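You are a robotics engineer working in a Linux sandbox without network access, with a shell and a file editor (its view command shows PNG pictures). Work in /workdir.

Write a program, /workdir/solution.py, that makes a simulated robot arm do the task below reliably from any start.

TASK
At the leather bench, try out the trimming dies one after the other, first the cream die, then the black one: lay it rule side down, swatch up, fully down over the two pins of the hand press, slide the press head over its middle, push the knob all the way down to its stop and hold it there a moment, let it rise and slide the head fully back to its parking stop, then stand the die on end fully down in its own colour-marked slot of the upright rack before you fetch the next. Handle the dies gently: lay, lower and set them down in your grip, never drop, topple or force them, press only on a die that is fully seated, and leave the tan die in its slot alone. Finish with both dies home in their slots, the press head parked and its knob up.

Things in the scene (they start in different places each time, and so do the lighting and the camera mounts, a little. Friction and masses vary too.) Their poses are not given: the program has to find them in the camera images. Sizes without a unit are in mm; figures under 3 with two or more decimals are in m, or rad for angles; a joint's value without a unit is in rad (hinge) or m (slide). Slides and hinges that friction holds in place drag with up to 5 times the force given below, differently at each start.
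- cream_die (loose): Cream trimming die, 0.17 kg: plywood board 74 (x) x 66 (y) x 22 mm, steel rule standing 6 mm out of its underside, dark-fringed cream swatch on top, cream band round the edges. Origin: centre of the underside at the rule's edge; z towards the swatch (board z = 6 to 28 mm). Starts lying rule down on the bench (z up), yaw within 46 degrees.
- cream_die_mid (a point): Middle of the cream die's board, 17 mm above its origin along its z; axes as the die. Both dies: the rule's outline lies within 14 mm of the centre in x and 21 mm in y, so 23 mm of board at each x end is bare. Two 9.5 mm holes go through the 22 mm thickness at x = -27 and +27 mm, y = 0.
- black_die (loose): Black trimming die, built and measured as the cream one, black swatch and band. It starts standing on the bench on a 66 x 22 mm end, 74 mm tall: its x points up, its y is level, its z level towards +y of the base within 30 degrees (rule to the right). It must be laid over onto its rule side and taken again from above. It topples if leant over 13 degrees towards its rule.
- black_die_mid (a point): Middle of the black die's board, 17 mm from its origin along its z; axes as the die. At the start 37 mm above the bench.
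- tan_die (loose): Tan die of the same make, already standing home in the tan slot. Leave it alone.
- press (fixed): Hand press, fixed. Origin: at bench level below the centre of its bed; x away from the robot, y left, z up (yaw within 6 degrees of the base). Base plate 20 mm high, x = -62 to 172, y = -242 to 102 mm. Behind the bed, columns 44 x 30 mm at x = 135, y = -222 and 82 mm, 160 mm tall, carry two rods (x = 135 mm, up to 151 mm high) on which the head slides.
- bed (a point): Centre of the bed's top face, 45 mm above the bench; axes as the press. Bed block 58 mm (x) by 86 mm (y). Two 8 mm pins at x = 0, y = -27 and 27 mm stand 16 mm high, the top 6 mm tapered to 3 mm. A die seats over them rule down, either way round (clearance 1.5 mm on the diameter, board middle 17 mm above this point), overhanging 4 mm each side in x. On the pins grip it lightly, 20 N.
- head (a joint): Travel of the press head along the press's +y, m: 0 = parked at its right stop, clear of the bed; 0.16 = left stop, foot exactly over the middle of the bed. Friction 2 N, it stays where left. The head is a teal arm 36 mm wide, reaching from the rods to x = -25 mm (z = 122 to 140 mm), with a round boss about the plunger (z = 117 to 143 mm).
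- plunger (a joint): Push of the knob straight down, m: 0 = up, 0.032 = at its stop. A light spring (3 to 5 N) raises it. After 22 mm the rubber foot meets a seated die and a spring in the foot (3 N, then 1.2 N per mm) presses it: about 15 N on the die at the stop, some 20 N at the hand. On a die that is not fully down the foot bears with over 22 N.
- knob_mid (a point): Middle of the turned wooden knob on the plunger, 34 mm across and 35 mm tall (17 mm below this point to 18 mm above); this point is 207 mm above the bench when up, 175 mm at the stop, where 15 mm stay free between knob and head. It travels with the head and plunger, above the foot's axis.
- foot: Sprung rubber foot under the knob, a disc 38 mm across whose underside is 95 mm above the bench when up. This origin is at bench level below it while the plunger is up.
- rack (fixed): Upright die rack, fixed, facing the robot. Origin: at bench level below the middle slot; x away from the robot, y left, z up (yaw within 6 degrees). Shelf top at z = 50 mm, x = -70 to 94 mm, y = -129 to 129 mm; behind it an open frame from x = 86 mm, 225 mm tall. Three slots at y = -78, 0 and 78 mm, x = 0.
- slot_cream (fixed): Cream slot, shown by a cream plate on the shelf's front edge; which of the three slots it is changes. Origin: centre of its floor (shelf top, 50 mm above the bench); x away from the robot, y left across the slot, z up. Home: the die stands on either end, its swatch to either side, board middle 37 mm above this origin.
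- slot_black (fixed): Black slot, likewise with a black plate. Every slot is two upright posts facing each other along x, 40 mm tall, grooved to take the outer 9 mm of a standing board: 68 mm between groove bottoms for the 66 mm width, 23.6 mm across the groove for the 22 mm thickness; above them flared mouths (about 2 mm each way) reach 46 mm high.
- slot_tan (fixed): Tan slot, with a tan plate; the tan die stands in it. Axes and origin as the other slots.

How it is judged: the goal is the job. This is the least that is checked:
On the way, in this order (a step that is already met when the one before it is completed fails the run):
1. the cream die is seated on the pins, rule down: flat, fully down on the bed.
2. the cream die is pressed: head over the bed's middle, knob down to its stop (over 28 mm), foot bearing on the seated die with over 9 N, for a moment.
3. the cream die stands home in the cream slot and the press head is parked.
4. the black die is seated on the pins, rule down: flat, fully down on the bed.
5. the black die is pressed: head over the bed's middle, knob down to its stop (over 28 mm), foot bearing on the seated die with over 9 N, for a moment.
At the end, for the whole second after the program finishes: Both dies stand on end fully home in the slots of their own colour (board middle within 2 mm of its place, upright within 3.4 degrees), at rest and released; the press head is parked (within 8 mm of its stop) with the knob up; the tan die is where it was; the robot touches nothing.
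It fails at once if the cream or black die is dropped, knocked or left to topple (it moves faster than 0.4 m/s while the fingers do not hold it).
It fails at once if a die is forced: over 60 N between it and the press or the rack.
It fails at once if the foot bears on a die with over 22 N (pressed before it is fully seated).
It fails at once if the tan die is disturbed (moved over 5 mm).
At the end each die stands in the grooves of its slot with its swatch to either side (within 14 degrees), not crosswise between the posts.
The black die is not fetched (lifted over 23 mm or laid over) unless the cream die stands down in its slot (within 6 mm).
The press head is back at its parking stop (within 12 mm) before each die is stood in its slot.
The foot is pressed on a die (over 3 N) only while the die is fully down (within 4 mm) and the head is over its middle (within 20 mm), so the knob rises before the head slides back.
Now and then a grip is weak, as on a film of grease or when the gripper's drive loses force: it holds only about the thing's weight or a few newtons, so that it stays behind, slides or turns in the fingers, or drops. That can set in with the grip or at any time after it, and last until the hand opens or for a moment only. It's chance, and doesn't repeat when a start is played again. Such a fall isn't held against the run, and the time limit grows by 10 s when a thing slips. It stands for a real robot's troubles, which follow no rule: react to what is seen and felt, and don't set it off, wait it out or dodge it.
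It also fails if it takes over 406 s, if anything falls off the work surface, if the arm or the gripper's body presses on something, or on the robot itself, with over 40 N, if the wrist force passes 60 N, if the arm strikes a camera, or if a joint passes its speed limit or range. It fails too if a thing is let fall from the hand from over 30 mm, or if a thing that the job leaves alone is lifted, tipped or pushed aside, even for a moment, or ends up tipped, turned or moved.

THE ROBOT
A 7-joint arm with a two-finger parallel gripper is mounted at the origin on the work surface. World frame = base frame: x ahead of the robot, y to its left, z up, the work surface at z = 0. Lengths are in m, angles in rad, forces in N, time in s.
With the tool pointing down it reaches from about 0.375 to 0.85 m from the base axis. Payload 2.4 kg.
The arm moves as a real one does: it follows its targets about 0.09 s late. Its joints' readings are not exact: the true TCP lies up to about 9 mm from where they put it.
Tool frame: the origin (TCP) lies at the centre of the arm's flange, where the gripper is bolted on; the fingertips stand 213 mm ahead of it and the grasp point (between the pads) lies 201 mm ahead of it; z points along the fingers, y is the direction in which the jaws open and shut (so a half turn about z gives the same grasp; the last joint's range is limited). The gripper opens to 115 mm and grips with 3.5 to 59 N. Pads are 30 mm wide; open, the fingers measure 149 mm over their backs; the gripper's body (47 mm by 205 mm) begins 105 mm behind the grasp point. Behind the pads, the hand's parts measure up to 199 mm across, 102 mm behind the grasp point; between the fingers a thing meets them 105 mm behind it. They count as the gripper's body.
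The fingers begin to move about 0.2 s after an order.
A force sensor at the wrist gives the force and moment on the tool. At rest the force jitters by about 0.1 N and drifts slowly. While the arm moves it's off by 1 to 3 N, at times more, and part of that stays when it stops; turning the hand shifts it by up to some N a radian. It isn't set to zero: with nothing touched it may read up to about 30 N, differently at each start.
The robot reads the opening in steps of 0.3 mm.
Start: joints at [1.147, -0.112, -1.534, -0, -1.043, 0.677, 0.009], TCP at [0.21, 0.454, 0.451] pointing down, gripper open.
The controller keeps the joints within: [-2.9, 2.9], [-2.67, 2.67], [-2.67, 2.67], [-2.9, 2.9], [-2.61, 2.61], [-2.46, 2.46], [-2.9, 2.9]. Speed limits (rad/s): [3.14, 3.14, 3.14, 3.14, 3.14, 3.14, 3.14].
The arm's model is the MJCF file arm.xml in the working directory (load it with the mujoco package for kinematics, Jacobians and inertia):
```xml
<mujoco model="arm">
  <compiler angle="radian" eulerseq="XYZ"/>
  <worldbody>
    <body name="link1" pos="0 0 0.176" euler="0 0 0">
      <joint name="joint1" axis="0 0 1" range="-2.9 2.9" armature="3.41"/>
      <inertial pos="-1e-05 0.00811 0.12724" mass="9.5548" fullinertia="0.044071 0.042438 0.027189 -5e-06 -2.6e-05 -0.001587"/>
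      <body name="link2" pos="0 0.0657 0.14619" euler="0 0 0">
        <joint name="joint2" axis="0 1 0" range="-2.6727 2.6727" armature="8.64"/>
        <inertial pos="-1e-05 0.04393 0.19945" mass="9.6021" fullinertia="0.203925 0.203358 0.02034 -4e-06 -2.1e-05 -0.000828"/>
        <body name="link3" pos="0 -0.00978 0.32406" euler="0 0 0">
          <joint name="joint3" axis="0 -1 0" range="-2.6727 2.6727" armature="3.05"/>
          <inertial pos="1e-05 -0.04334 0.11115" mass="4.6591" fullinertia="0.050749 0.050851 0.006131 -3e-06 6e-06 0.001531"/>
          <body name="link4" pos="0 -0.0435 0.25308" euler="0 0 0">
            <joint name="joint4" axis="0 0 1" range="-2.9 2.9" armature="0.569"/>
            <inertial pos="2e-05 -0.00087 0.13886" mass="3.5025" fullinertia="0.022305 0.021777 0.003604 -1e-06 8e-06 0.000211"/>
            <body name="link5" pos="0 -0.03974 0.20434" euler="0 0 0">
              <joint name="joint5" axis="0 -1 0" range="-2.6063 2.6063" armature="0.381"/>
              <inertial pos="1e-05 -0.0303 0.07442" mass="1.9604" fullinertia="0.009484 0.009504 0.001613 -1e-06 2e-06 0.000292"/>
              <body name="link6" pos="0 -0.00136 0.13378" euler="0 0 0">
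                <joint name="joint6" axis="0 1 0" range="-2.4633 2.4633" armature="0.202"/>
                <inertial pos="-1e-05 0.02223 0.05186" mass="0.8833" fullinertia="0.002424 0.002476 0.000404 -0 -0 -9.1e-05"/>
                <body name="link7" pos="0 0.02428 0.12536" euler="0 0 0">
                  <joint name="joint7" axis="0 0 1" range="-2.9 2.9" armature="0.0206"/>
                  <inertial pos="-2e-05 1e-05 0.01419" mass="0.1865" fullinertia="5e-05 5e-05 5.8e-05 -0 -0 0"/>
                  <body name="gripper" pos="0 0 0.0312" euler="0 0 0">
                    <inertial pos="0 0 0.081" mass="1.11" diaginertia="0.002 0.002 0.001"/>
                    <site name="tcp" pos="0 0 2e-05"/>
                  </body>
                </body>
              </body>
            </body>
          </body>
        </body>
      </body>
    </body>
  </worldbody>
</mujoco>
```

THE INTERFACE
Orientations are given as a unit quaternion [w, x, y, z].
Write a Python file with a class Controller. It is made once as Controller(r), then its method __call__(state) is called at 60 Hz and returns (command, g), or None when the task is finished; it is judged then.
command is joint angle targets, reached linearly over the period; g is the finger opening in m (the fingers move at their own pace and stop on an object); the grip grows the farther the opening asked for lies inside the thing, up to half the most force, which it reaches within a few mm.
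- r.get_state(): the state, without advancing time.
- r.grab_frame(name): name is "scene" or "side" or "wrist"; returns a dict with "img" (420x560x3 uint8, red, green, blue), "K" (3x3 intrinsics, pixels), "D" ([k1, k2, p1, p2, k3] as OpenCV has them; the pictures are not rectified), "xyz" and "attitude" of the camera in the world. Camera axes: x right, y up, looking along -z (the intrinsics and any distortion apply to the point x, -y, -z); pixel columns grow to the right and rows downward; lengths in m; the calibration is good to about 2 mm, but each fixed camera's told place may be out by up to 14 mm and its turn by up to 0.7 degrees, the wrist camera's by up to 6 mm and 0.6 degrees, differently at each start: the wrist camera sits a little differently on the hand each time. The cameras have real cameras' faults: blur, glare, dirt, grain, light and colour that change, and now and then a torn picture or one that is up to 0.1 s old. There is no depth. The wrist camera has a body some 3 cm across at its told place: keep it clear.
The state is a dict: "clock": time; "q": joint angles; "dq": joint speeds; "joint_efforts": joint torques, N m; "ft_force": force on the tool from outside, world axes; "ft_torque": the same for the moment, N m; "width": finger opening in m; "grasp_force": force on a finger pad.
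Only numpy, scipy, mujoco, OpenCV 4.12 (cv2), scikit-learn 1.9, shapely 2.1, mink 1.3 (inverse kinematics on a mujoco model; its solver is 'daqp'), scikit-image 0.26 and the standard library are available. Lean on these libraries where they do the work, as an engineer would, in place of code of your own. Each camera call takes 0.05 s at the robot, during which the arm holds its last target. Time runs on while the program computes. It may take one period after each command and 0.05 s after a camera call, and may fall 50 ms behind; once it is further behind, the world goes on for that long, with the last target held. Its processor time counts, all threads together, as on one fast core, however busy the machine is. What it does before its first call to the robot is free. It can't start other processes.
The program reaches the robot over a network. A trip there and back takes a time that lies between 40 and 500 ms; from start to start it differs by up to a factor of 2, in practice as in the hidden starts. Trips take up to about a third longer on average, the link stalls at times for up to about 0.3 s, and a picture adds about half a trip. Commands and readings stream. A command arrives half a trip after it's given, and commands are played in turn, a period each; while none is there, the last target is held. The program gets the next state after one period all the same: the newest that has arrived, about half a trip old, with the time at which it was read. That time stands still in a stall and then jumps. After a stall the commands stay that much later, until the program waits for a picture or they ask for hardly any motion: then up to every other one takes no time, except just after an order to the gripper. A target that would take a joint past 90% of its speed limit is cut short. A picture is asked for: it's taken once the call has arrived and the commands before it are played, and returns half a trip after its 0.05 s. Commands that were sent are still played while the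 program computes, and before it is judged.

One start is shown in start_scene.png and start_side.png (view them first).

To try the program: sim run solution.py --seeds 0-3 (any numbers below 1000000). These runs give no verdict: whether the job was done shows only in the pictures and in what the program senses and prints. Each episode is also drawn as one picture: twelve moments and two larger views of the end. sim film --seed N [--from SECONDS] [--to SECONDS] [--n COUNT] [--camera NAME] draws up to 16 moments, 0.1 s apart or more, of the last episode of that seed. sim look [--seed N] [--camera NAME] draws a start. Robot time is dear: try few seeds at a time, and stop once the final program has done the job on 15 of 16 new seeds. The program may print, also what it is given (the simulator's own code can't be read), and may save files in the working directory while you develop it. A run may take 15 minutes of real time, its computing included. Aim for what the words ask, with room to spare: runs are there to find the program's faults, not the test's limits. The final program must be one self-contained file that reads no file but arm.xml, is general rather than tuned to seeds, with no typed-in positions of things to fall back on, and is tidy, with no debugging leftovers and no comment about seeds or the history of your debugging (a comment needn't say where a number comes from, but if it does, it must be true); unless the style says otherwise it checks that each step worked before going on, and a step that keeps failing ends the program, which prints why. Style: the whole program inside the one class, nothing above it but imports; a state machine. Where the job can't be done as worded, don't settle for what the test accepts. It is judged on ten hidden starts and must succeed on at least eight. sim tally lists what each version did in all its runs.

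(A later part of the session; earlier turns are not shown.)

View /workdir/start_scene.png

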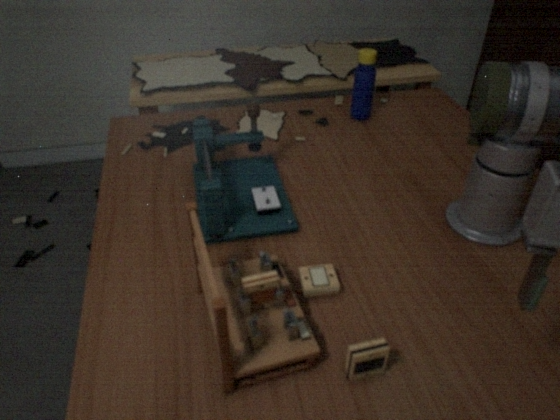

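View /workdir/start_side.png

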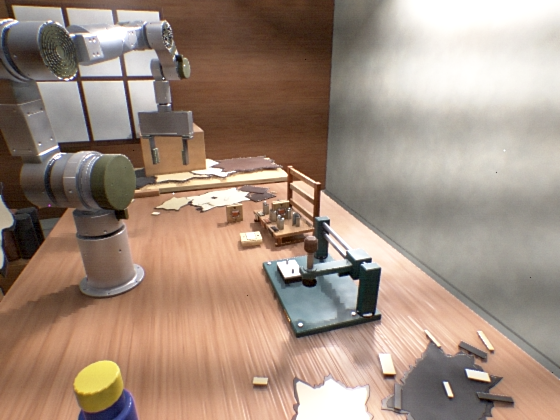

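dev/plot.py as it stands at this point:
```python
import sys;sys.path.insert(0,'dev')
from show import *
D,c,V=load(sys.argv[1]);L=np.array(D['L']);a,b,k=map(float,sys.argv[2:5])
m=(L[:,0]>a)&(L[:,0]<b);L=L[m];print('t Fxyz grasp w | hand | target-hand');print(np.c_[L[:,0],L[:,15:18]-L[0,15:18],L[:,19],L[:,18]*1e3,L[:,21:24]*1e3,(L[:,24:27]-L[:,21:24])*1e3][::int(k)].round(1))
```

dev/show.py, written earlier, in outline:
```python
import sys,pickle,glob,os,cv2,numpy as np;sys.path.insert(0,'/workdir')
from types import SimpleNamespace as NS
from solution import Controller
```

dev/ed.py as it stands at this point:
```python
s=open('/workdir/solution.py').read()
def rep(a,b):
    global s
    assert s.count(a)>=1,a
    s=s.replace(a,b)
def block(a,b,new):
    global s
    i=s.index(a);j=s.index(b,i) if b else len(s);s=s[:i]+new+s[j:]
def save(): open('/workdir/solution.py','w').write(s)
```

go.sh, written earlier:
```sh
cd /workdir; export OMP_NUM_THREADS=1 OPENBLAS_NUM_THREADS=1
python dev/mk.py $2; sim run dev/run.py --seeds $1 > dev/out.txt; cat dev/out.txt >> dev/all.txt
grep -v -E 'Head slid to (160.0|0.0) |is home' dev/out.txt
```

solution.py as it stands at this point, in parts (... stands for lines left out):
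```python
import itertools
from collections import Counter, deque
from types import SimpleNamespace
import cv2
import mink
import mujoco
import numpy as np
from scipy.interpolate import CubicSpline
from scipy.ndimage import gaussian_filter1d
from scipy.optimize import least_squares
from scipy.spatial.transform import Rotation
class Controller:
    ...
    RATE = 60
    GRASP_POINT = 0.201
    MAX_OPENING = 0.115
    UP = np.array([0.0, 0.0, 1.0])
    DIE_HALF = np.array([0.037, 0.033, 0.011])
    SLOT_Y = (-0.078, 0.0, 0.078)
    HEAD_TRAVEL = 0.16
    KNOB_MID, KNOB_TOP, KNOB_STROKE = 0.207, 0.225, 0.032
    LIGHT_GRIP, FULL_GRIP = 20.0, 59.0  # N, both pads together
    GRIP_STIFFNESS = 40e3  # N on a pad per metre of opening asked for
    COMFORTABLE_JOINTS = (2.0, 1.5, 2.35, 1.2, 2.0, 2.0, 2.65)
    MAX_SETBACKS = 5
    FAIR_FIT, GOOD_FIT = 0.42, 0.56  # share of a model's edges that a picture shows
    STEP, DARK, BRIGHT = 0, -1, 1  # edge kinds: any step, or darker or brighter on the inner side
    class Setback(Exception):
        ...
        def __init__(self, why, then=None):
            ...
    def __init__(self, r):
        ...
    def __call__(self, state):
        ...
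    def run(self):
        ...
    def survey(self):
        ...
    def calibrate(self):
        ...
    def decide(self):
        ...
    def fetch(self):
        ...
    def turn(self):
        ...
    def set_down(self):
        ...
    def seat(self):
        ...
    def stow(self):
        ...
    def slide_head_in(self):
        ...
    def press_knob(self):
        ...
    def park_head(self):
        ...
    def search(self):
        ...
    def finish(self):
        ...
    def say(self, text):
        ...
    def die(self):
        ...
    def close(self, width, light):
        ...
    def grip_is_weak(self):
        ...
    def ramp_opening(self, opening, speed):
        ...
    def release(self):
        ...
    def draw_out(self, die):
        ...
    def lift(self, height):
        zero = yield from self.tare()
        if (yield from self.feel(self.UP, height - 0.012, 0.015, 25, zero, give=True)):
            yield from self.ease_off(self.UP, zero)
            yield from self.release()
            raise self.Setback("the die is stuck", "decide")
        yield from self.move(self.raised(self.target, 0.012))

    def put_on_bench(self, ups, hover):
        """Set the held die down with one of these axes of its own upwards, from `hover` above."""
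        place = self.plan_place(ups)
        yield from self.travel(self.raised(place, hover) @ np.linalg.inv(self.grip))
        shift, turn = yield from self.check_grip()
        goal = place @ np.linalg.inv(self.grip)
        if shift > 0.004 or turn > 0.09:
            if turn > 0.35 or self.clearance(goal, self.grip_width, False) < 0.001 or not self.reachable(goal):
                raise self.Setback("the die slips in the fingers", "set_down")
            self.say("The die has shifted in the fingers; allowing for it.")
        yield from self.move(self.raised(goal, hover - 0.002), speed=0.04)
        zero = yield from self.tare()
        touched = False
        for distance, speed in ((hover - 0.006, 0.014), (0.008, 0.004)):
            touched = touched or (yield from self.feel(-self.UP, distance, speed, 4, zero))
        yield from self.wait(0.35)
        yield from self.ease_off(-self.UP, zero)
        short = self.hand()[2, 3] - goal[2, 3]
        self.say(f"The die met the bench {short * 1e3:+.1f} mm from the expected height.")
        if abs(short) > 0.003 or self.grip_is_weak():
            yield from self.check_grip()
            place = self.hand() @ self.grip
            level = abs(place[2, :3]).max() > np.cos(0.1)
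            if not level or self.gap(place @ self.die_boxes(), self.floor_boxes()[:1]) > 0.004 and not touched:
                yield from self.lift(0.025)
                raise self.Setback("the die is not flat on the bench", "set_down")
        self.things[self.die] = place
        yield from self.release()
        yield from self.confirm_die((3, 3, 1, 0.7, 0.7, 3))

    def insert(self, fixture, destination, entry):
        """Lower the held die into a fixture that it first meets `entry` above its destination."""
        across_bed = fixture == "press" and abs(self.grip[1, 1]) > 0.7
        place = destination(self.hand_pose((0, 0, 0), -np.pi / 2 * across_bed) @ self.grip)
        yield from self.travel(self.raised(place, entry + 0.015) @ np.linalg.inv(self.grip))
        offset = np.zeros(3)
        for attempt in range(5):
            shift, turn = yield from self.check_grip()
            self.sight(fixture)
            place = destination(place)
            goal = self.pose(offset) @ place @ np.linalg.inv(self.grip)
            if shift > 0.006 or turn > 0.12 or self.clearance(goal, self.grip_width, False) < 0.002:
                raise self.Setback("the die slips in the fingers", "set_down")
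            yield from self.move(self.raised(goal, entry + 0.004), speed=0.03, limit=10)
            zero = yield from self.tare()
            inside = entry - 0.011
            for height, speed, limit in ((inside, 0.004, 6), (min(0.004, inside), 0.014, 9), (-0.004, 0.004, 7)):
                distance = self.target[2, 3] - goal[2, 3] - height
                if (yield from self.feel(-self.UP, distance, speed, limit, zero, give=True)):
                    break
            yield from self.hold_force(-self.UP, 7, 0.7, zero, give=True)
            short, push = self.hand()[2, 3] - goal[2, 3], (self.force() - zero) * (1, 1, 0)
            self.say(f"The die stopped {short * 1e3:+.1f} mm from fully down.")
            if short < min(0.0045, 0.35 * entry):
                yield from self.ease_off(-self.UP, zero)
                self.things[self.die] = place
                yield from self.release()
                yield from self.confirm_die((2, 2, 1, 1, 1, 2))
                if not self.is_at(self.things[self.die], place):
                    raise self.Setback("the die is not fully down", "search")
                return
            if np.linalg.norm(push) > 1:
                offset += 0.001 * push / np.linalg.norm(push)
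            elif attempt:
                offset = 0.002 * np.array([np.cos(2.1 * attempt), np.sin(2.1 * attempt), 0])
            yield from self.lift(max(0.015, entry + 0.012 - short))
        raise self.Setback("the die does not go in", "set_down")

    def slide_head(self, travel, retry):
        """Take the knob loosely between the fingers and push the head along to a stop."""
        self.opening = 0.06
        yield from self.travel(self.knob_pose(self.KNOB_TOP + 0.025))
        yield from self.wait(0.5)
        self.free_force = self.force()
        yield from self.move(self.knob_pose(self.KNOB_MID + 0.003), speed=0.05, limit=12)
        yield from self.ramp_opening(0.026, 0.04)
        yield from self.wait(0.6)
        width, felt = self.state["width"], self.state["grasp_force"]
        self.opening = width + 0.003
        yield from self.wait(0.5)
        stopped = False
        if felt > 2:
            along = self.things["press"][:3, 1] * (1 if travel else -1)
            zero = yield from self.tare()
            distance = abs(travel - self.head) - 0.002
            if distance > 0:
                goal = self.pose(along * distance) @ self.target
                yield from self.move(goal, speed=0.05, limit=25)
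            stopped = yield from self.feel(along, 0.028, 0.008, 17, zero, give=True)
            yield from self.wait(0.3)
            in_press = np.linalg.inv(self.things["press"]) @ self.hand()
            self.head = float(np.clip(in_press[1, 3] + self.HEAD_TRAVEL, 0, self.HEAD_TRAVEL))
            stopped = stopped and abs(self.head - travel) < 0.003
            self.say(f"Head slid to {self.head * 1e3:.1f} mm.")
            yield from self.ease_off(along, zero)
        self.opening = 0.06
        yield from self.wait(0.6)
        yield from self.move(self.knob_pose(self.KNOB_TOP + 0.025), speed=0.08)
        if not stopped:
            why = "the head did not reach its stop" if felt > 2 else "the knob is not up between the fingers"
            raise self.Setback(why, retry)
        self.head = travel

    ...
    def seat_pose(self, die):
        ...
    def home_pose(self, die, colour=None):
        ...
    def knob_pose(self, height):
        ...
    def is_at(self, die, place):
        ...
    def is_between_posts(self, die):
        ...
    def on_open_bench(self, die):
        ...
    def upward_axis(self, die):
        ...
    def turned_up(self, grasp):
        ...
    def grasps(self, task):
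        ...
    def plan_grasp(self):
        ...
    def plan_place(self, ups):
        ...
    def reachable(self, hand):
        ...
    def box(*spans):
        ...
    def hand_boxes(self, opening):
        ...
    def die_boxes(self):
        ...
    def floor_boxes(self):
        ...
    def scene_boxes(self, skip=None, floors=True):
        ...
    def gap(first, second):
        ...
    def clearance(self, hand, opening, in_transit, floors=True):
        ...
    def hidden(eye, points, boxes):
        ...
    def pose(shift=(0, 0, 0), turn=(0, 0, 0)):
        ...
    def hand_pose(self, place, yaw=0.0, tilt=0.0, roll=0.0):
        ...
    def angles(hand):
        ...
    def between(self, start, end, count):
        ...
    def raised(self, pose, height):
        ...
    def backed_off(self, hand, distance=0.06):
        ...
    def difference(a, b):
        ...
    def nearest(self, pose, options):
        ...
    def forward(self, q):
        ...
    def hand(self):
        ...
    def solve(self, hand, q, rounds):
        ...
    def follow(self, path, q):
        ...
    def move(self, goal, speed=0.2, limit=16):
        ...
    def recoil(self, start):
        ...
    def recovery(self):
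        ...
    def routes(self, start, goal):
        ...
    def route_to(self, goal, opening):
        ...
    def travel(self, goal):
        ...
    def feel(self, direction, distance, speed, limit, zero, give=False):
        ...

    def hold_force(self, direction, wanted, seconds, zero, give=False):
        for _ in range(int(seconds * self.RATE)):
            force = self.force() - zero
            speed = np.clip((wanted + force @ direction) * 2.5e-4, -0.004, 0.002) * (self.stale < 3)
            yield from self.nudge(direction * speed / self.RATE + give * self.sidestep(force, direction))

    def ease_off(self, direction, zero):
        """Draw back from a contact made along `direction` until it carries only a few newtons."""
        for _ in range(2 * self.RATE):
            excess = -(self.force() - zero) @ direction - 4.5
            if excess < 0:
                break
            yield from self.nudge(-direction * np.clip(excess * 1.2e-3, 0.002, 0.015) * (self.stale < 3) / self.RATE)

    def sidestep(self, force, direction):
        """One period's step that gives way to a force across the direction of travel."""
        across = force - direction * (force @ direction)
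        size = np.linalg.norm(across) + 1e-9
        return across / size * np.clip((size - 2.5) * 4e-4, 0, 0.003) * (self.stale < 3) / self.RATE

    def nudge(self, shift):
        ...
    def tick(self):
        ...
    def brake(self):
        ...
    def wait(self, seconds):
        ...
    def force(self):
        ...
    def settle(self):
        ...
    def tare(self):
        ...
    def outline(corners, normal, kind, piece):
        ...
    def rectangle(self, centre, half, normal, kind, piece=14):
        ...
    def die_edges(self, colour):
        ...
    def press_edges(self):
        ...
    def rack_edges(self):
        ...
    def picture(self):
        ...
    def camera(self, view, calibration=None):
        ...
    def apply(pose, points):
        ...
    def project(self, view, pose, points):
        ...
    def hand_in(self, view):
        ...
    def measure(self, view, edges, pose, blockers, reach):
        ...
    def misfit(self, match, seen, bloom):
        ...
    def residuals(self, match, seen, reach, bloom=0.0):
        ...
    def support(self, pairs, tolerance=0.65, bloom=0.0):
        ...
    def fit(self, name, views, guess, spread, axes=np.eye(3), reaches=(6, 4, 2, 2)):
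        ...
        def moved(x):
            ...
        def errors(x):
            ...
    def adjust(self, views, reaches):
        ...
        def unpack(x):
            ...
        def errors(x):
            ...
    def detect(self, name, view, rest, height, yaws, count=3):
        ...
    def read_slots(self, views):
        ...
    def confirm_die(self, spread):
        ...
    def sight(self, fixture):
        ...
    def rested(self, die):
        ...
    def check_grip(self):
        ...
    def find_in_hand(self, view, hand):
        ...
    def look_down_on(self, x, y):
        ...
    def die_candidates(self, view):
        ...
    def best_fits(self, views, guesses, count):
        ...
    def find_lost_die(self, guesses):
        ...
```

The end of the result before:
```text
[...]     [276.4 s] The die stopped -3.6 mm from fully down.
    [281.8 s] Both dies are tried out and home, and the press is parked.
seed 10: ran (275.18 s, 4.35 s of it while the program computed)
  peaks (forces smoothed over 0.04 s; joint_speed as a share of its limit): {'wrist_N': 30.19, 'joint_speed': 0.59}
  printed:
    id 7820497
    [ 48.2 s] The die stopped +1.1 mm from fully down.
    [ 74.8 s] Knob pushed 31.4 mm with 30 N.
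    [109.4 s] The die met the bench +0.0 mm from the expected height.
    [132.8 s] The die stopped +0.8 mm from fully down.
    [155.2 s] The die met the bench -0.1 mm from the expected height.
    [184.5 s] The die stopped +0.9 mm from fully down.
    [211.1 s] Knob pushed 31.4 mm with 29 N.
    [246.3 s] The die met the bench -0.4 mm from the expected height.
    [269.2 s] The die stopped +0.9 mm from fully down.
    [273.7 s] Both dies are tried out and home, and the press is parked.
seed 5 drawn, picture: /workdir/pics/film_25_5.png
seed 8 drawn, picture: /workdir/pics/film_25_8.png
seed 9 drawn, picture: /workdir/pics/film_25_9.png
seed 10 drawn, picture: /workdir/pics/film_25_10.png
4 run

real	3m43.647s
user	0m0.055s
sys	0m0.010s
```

```bash
cd /workdir; python dev/show.py 7741672 | tail -12; python dev/plot.py 7741672 263 280 25; python dev/show.py 7741672 'range(len(V)-4,len(V))'; python -c "
import cv2,numpy as np
I=[cv2.imread('pics/film_25_%d.png'%k)[675:] for k in (5,8,9,10)]
cv2.imwrite('pics/b.png',cv2.resize(np.vstack([np.hstack(I[:2]),np.hstack(I[2:])]),None,fx=.75,fy=.75,interpolation=cv2.INTER_AREA))"
```

View /workdir/pics/a.png

View /workdir/pics/b.png

```text
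 249.3 The die met the bench +0.1 mm from the expected height.
 251.9     confirm v34 0.79 d=[-0.7 -1.2  0.3] turn 1.0
 251.9     decide black fetch stow
 254.8     confirm v35 0.72 d=[0.1 0.9 0.1] turn 1.1
 260.2     grip v36 [0.74, 0.74, 2] d=[-0.6 -0.1 -0.2] rot [ 0.  -0.1 -0.1] F=29.5 w=21.8 g=19.0
 265.5     grip v37 [0.71, 0.69, 2] d=[ 0.1 -0.1 -0.1] rot [0.1 0.1 0.2] F=29.5 w=21.8 g=19.0
 276.4 The die stopped -3.6 mm from fully down.
 281.0     confirm v38 0.76 d=[0.2 0.2 0.2] turn 0.5
 281.0 The black die is home.
 281.0     decide None decide stow
 281.1     decide None finish stow
 281.8 Both dies are tried out and home, and the press is parked.
t Fxyz grasp w | hand | target-hand
[[263.    0.    0.    0.   29.5  21.8 495.3  38.7 215.9  60.9  82.9   1.3]
 [263.4   0.7   0.3   0.4  29.5  21.8 555.6 122.6 214.3  46.2  62.    2.9]
 [263.8  -0.1   1.2  -0.5  29.5  21.8 599.5 183.5 212.7  21.7  27.7   4.5]
 [264.2  -0.    1.   -0.1  29.5  21.8 620.9 210.8 216.4   1.8   2.5  -7.6]
 [264.7   0.1   0.2   2.8  29.5  21.8 625.8 213.8 213.1  -3.1  -0.4 -35.9]
 [265.5  -0.2   0.6  -0.1  29.5  21.8 622.5 213.6 175.7   0.2  -0.3   1.4]
 [265.9  -0.2   0.7  -0.2  29.5  21.8 622.7 213.7 176.7  -0.2  -0.4 -10.4]
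 [266.3  -0.7   0.5  -1.2  29.5  21.8 621.5 213.3 167.7   1.    0.   -1.7]
 [266.8  -0.    0.7  -0.1  29.5  21.8 622.6 213.6 167.2  -0.   -0.3  -2. ]
 [267.2  -0.1   0.6   0.1  29.5  21.8 622.4 213.5 165.2   0.2  -0.3  -1.7]
 [267.6   0.1   0.7   0.1  29.5  21.8 622.4 213.6 163.2   0.1  -0.3  -1.4]
 [268.    0.2   0.8   0.4  29.5  21.8 622.5 213.6 161.7   0.1  -0.3  -1.5]
 [268.4  -0.2   0.6   0.2  29.5  21.8 622.4 213.5 160.1   0.1  -0.3  -1.6]
 [268.9   0.3   0.6   0.1  29.5  21.8 622.4 213.6 158.3   0.1  -0.3  -1.4]
 [269.1  -0.    0.4  -0.1  29.5  21.8 622.6 213.2 157.3  -0.    0.1  -1.5]
 [269.6   0.2   0.3  -0.1  29.5  21.8 622.6 213.3 155.9  -0.1  -0.1  -1.8]
 [270.1  -0.2   0.5   0.1  29.5  21.8 622.5 213.3 153.9   0.   -0.1  -1.4]
 [270.5  -0.1   0.8   0.2  29.5  21.8 622.5 213.3 152.2   0.   -0.1  -1.9]
 [271.    0.    0.6   0.5  29.5  21.8 622.6 213.4 149.4  -0.   -0.1  -4.9]
 [271.4   0.    0.7  -0.   29.5  21.8 622.4 213.3 144.    0.1  -0.   -5.3]
 [271.8  -0.3   0.7  -0.   29.5  21.8 622.5 213.3 138.8   0.   -0.   -5.9]
 [272.2   0.1   0.8   0.   29.5  21.8 622.5 213.3 132.9   0.   -0.1  -5.8]
 [272.6   0.2   0.5   0.2  29.5  21.8 622.5 213.3 127.3   0.   -0.1  -6.1]
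 [273.   -0.4   0.4  -0.1  29.5  21.8 622.5 213.3 120.8   0.   -0.1  -2.1]
 [273.4   0.1   0.3   0.1  29.5  21.8 622.6 213.3 118.6  -0.   -0.1  -1.5]
 [273.8  -0.1   0.3   0.9  29.5  21.8 622.4 213.3 116.8   0.1   0.   -1.4]
 [274.3  -0.3   0.1   4.9  29.5  21.8 623.2 213.5 115.9  -0.7  -0.2  -1.6]
 [274.7   0.3   0.7   5.   29.5  21.8 623.  213.4 114.5  -0.5  -0.1  -0.8]
 [275.1   0.4   0.9   4.5  29.5  21.8 622.6 213.4 113.7  -0.1  -0.1  -0.7]
 [275.5  -0.2   1.3   4.5  29.5  21.8 622.4 213.3 113.    0.1  -0.1  -0.7]
 [275.9  -0.6   1.2   6.4  30.3  21.8 622.4 213.4 112.5   0.2  -0.1  -0.6]
 [276.4  -1.    1.5   8.   30.9  21.8 622.4 213.4 112.5   0.1  -0.1  -0.5]
 [276.8  -0.9   1.6   7.8  30.9  21.8 622.4 213.4 112.5   0.1  -0.1   1. ]
 [277.1  -1.    1.7   7.7  30.9  21.8 622.4 213.4 112.5   0.1  -0.1   2.6]
 [277.6  -0.9   1.6   7.6  30.9  21.8 622.4 213.4 112.5   0.1  -0.1   3.8]
 [278.   -0.9   1.6   7.6  30.9  21.8 622.4 213.4 112.5   0.1  -0.1   5.4]
 [278.4  -0.3   1.7   7.2  31.   21.8 622.4 213.4 112.5   0.1  -0.1   6.2]
 [278.8   0.2   1.2  -0.4  29.6  21.8 621.2 212.6 113.8   1.3   0.7   4.8]
 [279.3  -0.2   0.6   1.8   0.   26.6 622.7 213.1 118.8  -0.2   0.2  -0.2]
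 [279.7  -0.1   0.7   1.7   0.   37.9 622.7 213.  118.9  -0.2   0.3  16.1]]
```

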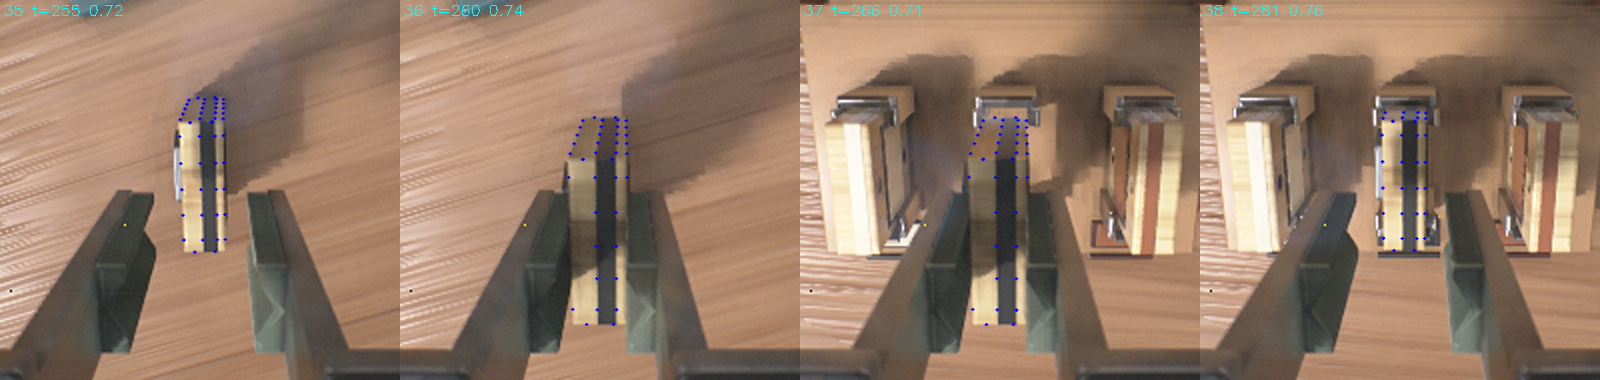

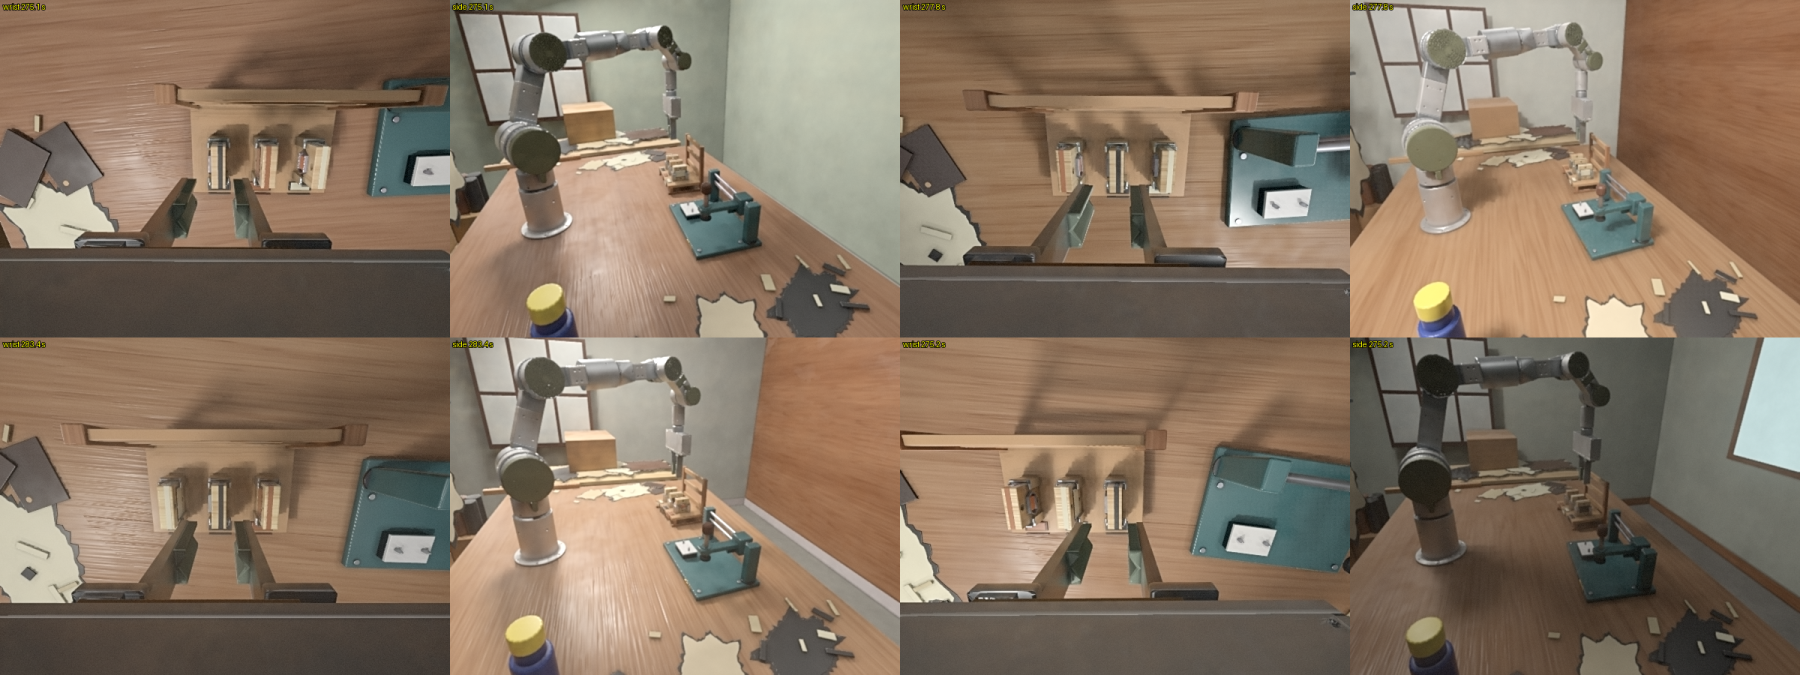

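```bash
cd /workdir; cat > dev/rel.py <<'E'
import sys;sys.path.insert(0,'dev')
from show import *
for id in sys.argv[1:]:
    D,c,V=load(id);L=np.array(D['L']);out=[]
    for t,s in D['txt']:
        if 'stopped' in s or 'met the' in s:
            i=np.searchsorted(L[:,0],t);j=i+np.argmax(L[i:,19]<.2);a=i-90
            z0=L[a:j,23].min();f0=L[np.searchsorted(L[:,0],t-3.5),17]
            out.append('%s rise%.1f F%.0f sink%.1f lat%.1f'%('ins' if 'stopped' in s else 'bench',(L[j-1,23]-z0)*1e3,L[j-3,17]-f0,(L[j-1,23]-L[j:j+25,23].min())*1e3,np.linalg.norm(L[j-1,21:23]-L[a+30,21:23])*1e3))
    print(id,' | '.join(out))
E
python dev/rel.py 7766287 7743469 7741672 7820497 7703590 8240182
```

```text
7766287 ins rise6.7 F-0 sink-0.0 lat0.5 | bench rise2.0 F0 sink-0.2 lat1.3 | ins rise6.2 F-0 sink-0.1 lat0.1 | bench rise2.6 F0 sink-0.0 lat0.9 | ins rise7.5 F-0 sink-0.0 lat0.3 | bench rise2.4 F-0 sink-0.1 lat1.3 | ins rise6.2 F-1 sink-0.1 lat0.3
7743469 ins rise7.2 F-0 sink-0.1 lat0.8 | bench rise2.5 F-0 sink-0.1 lat1.5 | ins rise7.1 F-0 sink-0.1 lat0.3 | bench rise3.9 F-0 sink-0.0 lat0.4 | ins rise7.4 F0 sink-0.2 lat0.2 | bench rise2.6 F-0 sink-0.1 lat1.3 | ins rise7.0 F-0 sink-0.1 lat0.4
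7741672 ins rise8.3 F0 sink-0.1 lat0.5 | bench rise2.7 F-0 sink-0.1 lat1.1 | ins rise7.0 F0 sink-0.1 lat0.3 | bench rise4.7 F-0 sink-0.0 lat0.5 | ins rise7.8 F-0 sink-0.0 lat0.3 | bench rise3.1 F-0 sink-0.1 lat1.4 | ins rise4.9 F-1 sink-0.2 lat0.6
7820497 ins rise6.7 F-0 sink-0.1 lat0.8 | bench rise2.1 F0 sink-0.1 lat1.0 | ins rise6.3 F0 sink-0.1 lat0.2 | bench rise1.9 F-0 sink-0.1 lat2.3 | ins rise6.5 F-0 sink-0.1 lat0.4 | bench rise2.5 F-0 sink-0.1 lat1.2 | ins rise6.1 F-0 sink-0.1 lat0.5
7703590 ins rise7.1 F-0 sink-0.1 lat0.1 | bench rise2.4 F-0 sink-0.1 lat1.4 | ins rise6.3 F-0 sink-0.1 lat0.2 | bench rise2.9 F-0 sink-0.1 lat0.4 | ins rise6.4 F0 sink-0.1 lat0.4 | bench rise2.2 F0 sink-0.1 lat1.4 | ins rise5.7 F-0 sink-0.3 lat0.3
8240182 ins rise0.0 F14 sink1.9 lat0.3 | bench rise0.0 F12 sink2.6 lat2.5 | ins rise0.0 F9 sink2.2 lat0.5 | bench rise0.0 F11 sink1.9 lat1.7 | ins rise0.0 F13 sink1.8 lat0.1 | bench rise0.0 F11 sink2.5 lat2.2 | ins rise0.0 F10 sink1.8 lat0.5
```

```bash
cd /workdir; export OMP_NUM_THREADS=1 OPENBLAS_NUM_THREADS=1; python - <<'E'
import sys;sys.path.insert(0,'dev')
from ed import *
block("    def ease_off(","    def sidestep(",'''    def ease_off(self, direction):
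        """Stop pushing into a contact made along `direction`, without coming away from it."""
        lead = max(0.0, (self.target[:3, 3] - self.hand()[:3, 3]) @ direction)
        for _ in range(12):
            yield from self.nudge(-direction * lead / 12)
        yield from self.wait(0.1)

''')
rep("self.ease_off(-self.UP, zero)","self.ease_off(-self.UP)");rep("self.ease_off(self.UP, zero)","self.ease_off(self.UP)");rep("self.ease_off(along, zero)","self.ease_off(along)")
rep("((hover - 0.006, 0.014), (0.008, 0.004))","((hover - 0.006, 0.014), (0.008, 0.0035))")
rep("distance, speed, 4, zero)","distance, speed, 3.5, zero)")
save()
E
cat > dev/inj.py <<'E'

# dev only: let the fingers go slack at chosen moments to exercise the recovery states
Logged=Controller
class Controller(Logged):
    def __init__(s,r):
        super().__init__(r); s.slack=False; s.done=set()
        os.makedirs('/workdir/dev/lock',exist_ok=True)
        for k in range(99):
            try: os.mkdir('/workdir/dev/lock/%d'%k); break
            except FileExistsError: pass
        s.mode=k%4; print('mode',s.mode); s.to_do=['cream','black']
    def once(s,k):
        if k in s.done: return False
        s.done.add(k); s.say('INJECT '+k); return True
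    def __call__(s,st):
        o=super().__call__(st)
        if s.grip is None: s.slack=False
        if o is not None and s.slack: return o[0],s.grip_width+.002
        return o
    def lift(s,h):
        if s.mode==0 and s.once('stay '+s.task): s.slack=True
        yield from super().lift(h)
    def seat(s):
        if s.mode in(1,2) and s.once('misplace'):
            P=s.things['press']
            place=P@s.pose((.012,.02,.062+.010),(0,0,np.pi/2+.5)) if s.mode==1 else P@s.pose((.0,-.095+.0,.037),(0,0,np.pi/2+.1))
            if s.mode==2: place=s.things['rack']@s.pose((-.2,.03,.017),(0,0,1.1))
            place=s.nearest(s.hand_pose((0,0,0),-np.pi/2)@s.grip,[place,place@s.pose(turn=(0,0,np.pi))])
            yield from s.travel(s.raised(place,.02)@np.linalg.inv(s.grip)); z=yield from s.tare()
            yield from s.feel(-s.UP,.03,.006,3,z); yield from s.wait(.3); yield from s.ease_off(-s.UP)
            s.grip=s.grip@s.pose((.03,.04,.04),(0,0,.6)); s.slack=True
            for _ in range(100): yield from s.tick()
        return (yield from super().seat())
    def turn(s):
        if s.mode==3 and s.die=='cream' and s.once('rule up'):
            yield from super().turn(); s.task='turn'
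            g=s.grasps
            def flipped(task):
                for x in g(task): yield s.pose(turn=(np.pi,0,0))@x@s.pose((0,0,-.002))
            s.grasps=flipped; yield from s.fetch(); s.grasps=g
            yield from super().turn()
            s.things[s.die]=s.pose((.05,.04,0))@s.things[s.die]@s.pose(turn=(np.pi,0,0))
            raise s.Setback('pretend lost','search')
        return (yield from super().turn())
    def decide(s):
        r=yield from super().decide()
        return 'finish' if s.die!='cream' else r
E
rm -rf dev/lock; time bash dev/go.sh 11-14 dev/inj.py
```

```text
seed 11: ran (53.19 s, 4.72 s of it while the program computed)
  peaks (forces smoothed over 0.04 s; joint_speed as a share of its limit): {'wrist_N': 26.16, 'joint_speed': 0.59}
  printed:
    id 6694150
    mode 1
    [ 38.2 s] INJECT misplace
    [ 50.5 s] seat: the hand met something on its way
    [ 50.5 s] set_down: no way to set the die down like this
    [ 50.5 s] set_down: no way to set the die down like this
    [ 50.5 s] set_down: no way to set the die down like this
    [ 50.5 s] set_down: no way to set the die down like this
    [ 50.5 s] set_down: no way to set the die down like this
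    [ 50.5 s] Giving up, as step 'set_down' does not work: no way to set the die down like this
seed 12: ran (167.42 s, 3.78 s of it while the program computed)
  peaks (forces smoothed over 0.04 s; joint_speed as a share of its limit): {'wrist_N': 33.6, 'joint_speed': 0.59}
  printed:
    id 6686350
    mode 0
    [ 36.3 s] INJECT stay seat
    [ 37.2 s] fetch: the die slipped out of the fingers
    [ 56.8 s] The die stopped +0.6 mm from fully down.
    [ 81.8 s] Knob pushed 31.1 mm with 33 N.
    [102.2 s] INJECT stay turn
    [102.9 s] fetch: the die slipped out of the fingers
    [129.3 s] The die met the bench -0.1 mm from the expected height.
    [137.3 s] INJECT stay stow
    [138.0 s] fetch: the die slipped out of the fingers
    [162.3 s] The die stopped +1.2 mm from fully down.
    [165.9 s] Both dies are tried out and home, and the press is parked.
seed 13: ran (163.42 s, 6.22 s of it while the program computed)
  peaks (forces smoothed over 0.04 s; joint_speed as a share of its limit): {'wrist_N': 31.82, 'joint_speed': 0.6}
  printed:
    id 6758840
    mode 2
    [ 37.6 s] INJECT misplace
    [ 51.4 s] seat: the die slipped out of the fingers
    [ 76.4 s] The die stopped +0.2 mm from fully down.
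    [100.4 s] Knob pushed 31.3 mm with 32 N.
    [133.5 s] The die met the bench +0.3 mm from the expected height.
    [158.4 s] The die stopped +0.9 mm from fully down.
    [161.9 s] Both dies are tried out and home, and the press is parked.
seed 14: ran (157.51 s, 4.67 s of it while the program computed)
  peaks (forces smoothed over 0.04 s; joint_speed as a share of its limit): {'wrist_N': 29.94, 'joint_speed': 0.59}
  printed:
    id 6769398
    mode 3
    [ 46.9 s] The die stopped +0.3 mm from fully down.
    [ 71.6 s] Knob pushed 31.1 mm with 30 N.
    [ 94.8 s] INJECT rule up
    [105.1 s] The die met the bench +0.2 mm from the expected height.
    [116.8 s] turn: no way to set the die down like this
    [127.5 s] The die met the bench +0.4 mm from the expected height.
    [152.4 s] The die stopped +0.9 mm from fully down.
    [156.0 s] Both dies are tried out and home, and the press is parked.
seed 11 drawn, picture: /workdir/pics/film_29_11.png
seed 12 drawn, picture: /workdir/pics/film_29_12.png
seed 13 drawn, picture: /workdir/pics/film_29_13.png
seed 14 drawn, picture: /workdir/pics/film_29_14.png
4 run

real	2m25.599s
user	0m0.039s
sys	0m0.021s
```

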